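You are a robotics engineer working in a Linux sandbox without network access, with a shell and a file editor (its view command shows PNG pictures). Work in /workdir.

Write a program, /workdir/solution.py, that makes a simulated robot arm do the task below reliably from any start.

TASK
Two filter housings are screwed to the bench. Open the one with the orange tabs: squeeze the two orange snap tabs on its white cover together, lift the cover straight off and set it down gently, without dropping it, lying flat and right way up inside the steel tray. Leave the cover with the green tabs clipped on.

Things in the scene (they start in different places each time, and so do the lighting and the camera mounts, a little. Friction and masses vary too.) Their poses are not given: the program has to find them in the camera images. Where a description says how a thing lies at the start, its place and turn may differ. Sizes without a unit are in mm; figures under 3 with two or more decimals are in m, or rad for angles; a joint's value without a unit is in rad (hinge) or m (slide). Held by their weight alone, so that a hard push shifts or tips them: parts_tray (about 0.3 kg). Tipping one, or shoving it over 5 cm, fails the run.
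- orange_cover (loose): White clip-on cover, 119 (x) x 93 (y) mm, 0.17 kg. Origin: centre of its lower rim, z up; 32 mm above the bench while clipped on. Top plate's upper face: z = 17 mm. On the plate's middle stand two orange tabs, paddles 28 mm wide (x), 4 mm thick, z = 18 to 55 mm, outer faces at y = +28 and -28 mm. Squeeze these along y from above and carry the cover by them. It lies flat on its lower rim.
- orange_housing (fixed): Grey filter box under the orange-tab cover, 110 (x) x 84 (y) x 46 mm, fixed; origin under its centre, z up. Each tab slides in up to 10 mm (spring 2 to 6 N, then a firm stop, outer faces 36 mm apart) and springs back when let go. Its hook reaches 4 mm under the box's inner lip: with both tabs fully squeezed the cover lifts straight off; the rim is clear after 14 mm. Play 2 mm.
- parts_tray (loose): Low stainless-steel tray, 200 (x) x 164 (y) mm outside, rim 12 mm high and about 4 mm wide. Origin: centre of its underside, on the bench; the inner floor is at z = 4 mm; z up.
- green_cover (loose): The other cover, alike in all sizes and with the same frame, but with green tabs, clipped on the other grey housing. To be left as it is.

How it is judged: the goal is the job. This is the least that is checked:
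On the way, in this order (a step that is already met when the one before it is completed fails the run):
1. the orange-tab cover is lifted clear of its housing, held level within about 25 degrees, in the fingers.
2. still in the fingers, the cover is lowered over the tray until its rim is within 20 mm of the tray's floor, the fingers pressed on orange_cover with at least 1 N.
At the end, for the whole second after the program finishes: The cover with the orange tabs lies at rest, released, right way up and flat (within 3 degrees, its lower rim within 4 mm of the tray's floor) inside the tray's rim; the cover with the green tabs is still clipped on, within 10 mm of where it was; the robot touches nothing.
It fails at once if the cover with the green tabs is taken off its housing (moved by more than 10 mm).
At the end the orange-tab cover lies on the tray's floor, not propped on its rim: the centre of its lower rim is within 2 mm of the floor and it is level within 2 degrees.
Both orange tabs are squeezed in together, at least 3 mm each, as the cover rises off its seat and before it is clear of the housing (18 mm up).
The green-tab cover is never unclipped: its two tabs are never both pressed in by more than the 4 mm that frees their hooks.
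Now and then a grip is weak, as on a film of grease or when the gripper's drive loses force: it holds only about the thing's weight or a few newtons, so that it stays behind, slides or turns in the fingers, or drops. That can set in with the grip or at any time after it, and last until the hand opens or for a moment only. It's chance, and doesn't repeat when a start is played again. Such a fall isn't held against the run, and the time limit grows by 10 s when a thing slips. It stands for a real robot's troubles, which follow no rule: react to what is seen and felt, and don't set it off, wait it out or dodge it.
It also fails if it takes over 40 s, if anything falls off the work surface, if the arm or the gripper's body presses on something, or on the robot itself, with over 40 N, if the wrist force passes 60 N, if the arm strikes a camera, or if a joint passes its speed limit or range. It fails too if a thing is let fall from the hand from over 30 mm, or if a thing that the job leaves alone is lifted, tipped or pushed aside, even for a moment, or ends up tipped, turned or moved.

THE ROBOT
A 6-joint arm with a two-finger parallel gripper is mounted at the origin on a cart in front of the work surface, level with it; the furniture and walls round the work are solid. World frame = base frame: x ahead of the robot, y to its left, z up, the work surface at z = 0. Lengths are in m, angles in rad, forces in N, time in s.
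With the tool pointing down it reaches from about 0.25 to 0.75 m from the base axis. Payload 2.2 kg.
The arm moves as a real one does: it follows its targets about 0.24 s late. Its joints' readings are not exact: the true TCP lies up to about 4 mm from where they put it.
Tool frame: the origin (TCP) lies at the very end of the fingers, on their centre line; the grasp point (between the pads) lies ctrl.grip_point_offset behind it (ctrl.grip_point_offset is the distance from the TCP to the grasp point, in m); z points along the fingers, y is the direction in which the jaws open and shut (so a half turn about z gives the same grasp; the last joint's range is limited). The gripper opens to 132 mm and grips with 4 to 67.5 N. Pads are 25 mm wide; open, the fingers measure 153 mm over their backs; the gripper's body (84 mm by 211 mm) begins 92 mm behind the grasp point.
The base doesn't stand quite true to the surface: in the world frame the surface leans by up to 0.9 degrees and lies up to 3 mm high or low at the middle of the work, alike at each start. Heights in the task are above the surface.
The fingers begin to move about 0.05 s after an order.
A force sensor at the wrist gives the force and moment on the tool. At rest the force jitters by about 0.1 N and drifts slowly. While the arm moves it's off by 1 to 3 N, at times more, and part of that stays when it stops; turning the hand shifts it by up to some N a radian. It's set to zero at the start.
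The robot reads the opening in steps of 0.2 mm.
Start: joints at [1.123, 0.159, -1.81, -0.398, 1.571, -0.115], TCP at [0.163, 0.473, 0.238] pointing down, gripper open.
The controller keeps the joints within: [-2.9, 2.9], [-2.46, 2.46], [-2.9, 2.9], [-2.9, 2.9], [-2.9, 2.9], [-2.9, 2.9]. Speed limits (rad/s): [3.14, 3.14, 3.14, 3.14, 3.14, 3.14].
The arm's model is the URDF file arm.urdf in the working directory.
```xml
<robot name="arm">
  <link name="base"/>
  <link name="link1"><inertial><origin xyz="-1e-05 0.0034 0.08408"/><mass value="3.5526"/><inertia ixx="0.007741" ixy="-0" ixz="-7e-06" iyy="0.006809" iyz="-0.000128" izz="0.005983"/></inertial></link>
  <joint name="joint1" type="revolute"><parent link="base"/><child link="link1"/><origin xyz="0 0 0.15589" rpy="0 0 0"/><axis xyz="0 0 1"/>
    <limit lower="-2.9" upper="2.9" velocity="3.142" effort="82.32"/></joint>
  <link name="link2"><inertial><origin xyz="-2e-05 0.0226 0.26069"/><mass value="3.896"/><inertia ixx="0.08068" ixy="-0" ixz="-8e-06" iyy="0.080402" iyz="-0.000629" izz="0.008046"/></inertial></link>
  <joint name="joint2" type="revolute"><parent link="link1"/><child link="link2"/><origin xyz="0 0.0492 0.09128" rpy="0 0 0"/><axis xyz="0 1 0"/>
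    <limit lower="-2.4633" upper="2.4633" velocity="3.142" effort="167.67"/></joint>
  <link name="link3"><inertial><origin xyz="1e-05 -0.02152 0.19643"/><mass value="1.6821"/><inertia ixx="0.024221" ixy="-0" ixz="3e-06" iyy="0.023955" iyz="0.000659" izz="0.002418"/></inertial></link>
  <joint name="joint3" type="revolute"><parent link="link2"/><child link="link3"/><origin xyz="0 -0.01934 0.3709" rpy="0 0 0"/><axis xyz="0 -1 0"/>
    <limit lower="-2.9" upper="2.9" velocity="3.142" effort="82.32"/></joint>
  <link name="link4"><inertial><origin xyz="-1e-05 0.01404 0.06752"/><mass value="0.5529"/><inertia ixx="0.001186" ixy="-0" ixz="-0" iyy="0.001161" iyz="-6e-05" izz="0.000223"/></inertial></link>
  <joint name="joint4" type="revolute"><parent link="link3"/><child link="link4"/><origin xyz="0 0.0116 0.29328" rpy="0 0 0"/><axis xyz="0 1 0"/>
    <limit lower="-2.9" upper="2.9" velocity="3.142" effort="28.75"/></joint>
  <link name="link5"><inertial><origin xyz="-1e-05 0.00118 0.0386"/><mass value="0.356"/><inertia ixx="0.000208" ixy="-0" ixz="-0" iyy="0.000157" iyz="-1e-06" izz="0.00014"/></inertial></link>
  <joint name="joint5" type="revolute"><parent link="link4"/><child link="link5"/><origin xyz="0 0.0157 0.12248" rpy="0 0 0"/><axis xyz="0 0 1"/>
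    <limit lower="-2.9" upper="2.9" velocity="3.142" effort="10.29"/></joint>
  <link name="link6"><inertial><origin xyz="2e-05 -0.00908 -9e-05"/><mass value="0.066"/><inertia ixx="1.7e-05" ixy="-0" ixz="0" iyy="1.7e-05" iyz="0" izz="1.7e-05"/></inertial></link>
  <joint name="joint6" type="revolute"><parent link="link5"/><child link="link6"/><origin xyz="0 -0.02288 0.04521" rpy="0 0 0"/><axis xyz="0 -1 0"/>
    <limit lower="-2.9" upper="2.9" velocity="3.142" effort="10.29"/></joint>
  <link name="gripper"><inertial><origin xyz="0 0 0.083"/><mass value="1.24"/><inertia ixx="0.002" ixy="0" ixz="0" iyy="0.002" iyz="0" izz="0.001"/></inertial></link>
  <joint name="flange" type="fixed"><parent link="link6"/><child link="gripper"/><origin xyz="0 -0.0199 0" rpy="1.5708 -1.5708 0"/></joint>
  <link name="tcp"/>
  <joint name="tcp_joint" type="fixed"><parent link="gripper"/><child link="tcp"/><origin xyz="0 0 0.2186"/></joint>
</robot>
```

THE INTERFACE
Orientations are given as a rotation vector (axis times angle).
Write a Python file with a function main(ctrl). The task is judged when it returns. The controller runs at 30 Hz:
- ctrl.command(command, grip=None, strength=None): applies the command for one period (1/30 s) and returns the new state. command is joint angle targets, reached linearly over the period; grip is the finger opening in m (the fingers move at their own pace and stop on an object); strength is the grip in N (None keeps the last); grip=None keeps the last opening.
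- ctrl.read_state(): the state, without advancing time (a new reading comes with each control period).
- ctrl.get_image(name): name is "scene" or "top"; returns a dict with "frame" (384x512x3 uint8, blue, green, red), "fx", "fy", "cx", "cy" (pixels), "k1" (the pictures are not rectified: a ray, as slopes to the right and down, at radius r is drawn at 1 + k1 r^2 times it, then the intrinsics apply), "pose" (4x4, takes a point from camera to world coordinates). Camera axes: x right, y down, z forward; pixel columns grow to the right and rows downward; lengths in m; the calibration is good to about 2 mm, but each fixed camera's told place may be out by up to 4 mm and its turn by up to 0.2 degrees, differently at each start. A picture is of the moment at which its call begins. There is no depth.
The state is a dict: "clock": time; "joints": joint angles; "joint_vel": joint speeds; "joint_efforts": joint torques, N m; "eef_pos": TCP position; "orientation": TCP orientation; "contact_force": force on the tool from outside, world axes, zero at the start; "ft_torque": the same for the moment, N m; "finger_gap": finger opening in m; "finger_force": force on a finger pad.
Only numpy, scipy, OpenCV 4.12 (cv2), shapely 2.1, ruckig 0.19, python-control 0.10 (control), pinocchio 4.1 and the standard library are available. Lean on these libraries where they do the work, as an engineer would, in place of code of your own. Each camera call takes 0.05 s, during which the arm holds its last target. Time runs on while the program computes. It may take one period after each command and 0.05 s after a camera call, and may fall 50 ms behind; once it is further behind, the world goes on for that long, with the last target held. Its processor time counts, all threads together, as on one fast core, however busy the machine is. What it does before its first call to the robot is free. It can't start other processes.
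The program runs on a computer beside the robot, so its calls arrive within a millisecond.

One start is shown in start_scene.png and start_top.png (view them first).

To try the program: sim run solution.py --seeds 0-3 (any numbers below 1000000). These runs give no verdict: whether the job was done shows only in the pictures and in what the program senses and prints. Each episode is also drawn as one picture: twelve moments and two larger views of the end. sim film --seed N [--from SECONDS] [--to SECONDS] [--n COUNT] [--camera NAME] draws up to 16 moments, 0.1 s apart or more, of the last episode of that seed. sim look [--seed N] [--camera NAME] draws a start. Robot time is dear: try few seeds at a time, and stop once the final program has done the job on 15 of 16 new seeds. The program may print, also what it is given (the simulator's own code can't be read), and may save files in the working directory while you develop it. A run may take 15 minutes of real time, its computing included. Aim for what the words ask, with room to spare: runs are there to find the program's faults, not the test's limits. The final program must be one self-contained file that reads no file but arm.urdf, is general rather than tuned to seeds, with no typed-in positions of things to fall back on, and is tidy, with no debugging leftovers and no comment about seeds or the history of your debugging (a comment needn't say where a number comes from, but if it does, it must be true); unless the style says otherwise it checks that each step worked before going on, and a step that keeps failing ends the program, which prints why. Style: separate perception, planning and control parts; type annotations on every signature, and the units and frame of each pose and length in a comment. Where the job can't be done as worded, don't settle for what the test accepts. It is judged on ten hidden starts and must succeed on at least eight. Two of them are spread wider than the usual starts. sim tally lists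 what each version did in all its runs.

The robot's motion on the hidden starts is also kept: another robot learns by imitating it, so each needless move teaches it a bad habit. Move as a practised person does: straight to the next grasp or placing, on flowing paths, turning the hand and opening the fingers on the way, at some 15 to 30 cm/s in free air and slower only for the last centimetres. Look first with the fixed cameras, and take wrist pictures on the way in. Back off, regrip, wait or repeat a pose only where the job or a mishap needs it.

View /workdir/start_scene.png

View /workdir/start_top.png

```bash
cd /workdir; ls -la; sim --help; sim run --help; sim look --help; sim film --help; which python python3; python3 -V; nproc
```

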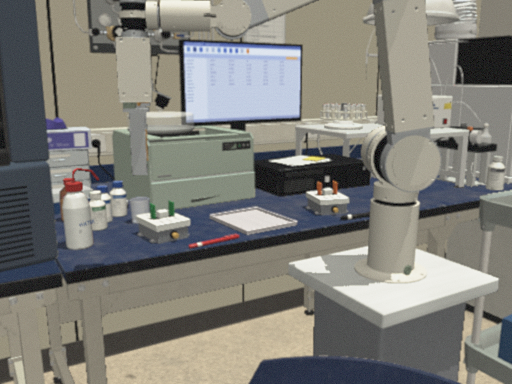

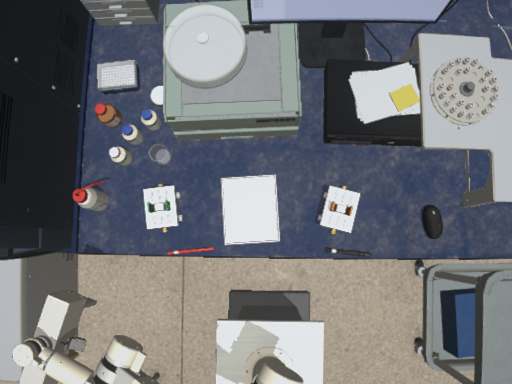

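```text
total 600
drwxr-xr-x  3 agent agent   4096 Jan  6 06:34 .
drwxr-xr-x 23 root  root    4096 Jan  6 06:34 ..
-rw-r--r--  1 agent agent   3021 Jan  1  1970 arm.urdf
drwxr-xr-x  2 agent agent   4096 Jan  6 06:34 pics
-rw-r--r--  1 agent agent 331853 Jan  1  1970 start_scene.png
-rw-r--r--  1 agent agent 260531 Jan  1  1970 start_top.png
usage: sim [-h] {run,look,film,tally} ...

positional arguments:
  {run,look,film,tally}

options:
  -h, --help            show this help message and exit
usage: sim run [-h] [--seeds SEEDS] [--film] program

positional arguments:
  program

options:
  -h, --help     show this help message and exit
  --seeds SEEDS
  --film
usage: sim look [-h] [--seed SEED] [--camera CAMERA]

options:
  -h, --help       show this help message and exit
  --seed SEED
  --camera CAMERA
usage: sim film [-h] [--seed SEED] [--from START] [--to STOP] [--n N]
                [--camera CAMERA]

options:
  -h, --help       show this help message and exit
  --seed SEED
  --from START
  --to STOP
  --n N
  --camera CAMERA
/bin/python
/bin/python3
Python 3.13.15
4
```

```bash
cd /workdir; mkdir -p data; cat > grab.py <<'E'
import numpy as np, pickle, time, os
def main(ctrl):
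    s=ctrl.read_state()
    d={'state':s,'off':ctrl.grip_point_offset}
    for n in ('top','scene'):
        d[n]=[ctrl.get_image(n) for _ in range(3)]
    k=len(os.listdir('data'))
    pickle.dump(d,open(f'data/g{k:03d}.pkl','wb'))
    print(k,s,ctrl.grip_point_offset, [a for a in dir(ctrl) if a[0]!='_'])
    for n in ('top','scene'):
        print({a:b for a,b in d[n][0].items() if a!='frame'})
E
sim run grab.py --seeds 0-1; ls pics data; sim tally
```

```text
seed 0: ran (1.6 s)
  peaks (forces smoothed over 0.04 s; joint_speed as a share of its limit): {'wrist_N': 0.17, 'joint_speed': 0.0}
  printed:
    0 {'clock': 0.0, 'joints': array([ 1.12340172,  0.15945184, -1.81059297, -0.39712712,  1.57080326,
           -0.11461338]), 'joint_vel': array([ 0.00056742, -0.0002806 , -0.00158909, -0.00067629, -0.00076285,
           -0.00020487]), 'joint_efforts': array([-8.32209975e-02, -2.27257130e+01,  1.64737051e+01, -3.00445564e+00,
           -7.74980313e-03,  3.19236670e-03]), 'eef_pos': array([0.16314661, 0.47212801, 0.23762422]), 'orientation': array([ 2.55785377,  1.8222452 , -0.00292156]), 'contact_force': array([0., 0., 0.]), 'ft_torque': array([-2.75195463e-05, -3.87208808e-04,  2.34226635e-04]), 'finger_force': 0.0, 'finger_gap': 0.132309} 0.0115 ['Unreachable', 'command', 'get_image', 'grip_point_offset', 'read_state']
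    {'fx': 457.61431479157284, 'fy': 457.61431479157284, 'cx': 262.217299558469, 'cy': 197.68860489063053, 'k1': -0.1468168811216358, 'pose': array([[ 0.00411186, -0.99634356,  0.08533818,  0.40082257],
           [-0.99998256, -0.00445869, -0.00387391,  0.03520216],
           [ 0.00424024, -0.08532076, -0.99634451,  1.36389711],
           [ 0.        ,  0.        ,  0.        ,  1.        ]])}
    {'fx': 516.1207868291124, 'fy': 516.1207868291124, 'cx': 264.6895970295398, 'cy': 201.32982716053564, 'k1': -0.0357243833777999, 'pose': array([[-0.51932015, -0.17293807,  0.83689844, -0.75256969],
           [-0.85428492,  0.13077944, -0.50308449,  0.73843974],
           [-0.02244665, -0.97621164, -0.21565479,  0.36643906],
           [ 0.        ,  0.        ,  0.        ,  1.        ]])}
seed 1: ran (1.6 s)
  peaks (forces smoothed over 0.04 s; joint_speed as a share of its limit): {'wrist_N': 0.17, 'joint_speed': 0.0}
  printed:
    1 {'clock': 0.0, 'joints': array([ 1.12340797,  0.15945756, -1.81060168, -0.39713334,  1.57080502,
           -0.11459686]), 'joint_vel': array([-0.00019173,  0.00025455, -0.00142718, -0.00026509,  0.00134963,
            0.000753  ]), 'joint_efforts': array([-8.14675794e-02, -2.27363159e+01,  1.64777070e+01, -3.00325485e+00,
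            1.18522515e-03,  7.48776144e-03]), 'eef_pos': array([0.16314251, 0.47212769, 0.23761861]), 'orientation': array([ 2.55786113,  1.82223063, -0.00293417]), 'contact_force': array([0., 0., 0.]), 'ft_torque': array([0.00448797, 0.00299181, 0.00169112]), 'finger_force': 0.0, 'finger_gap': 0.132309} 0.0115 ['Unreachable', 'command', 'get_image', 'grip_point_offset', 'read_state']
    {'fx': 457.61431479157284, 'fy': 457.61431479157284, 'cx': 262.217299558469, 'cy': 197.68860489063053, 'k1': -0.1468168811216358, 'pose': array([[-0.01930804, -0.99797524,  0.06060217,  0.40305553],
           [-0.99977216,  0.01871998, -0.01025638,  0.02374968],
           [ 0.00910114, -0.06078639, -0.9981093 ,  1.36101569],
           [ 0.        ,  0.        ,  0.        ,  1.        ]])}
    {'fx': 516.1207868291124, 'fy': 516.1207868291124, 'cx': 264.6895970295398, 'cy': 201.32982716053564, 'k1': -0.0357243833777999, 'pose': array([[-4.99925443e-01, -1.89300468e-01,  8.45127141e-01,
            -7.37237510e-01],
           [-8.66068392e-01,  1.08929665e-01, -4.87913792e-01,
             7.56251199e-01],
           [ 3.02892905e-04, -9.75858423e-01, -2.18403863e-01,
             3.70891828e-01],
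           [ 0.00000000e+00,  0.00000000e+00,  0.00000000e+00,
             1.00000000e+00]])}
2 run
data:
g000.pkl
g001.pkl

pics:
version 1, grab.py: 2 runs, on seeds 0-1; peak wrist force 0 N, highest fall 0 mm, largest shift of a thing to be left alone 0 mm
The program as it stands hasn't run.
```

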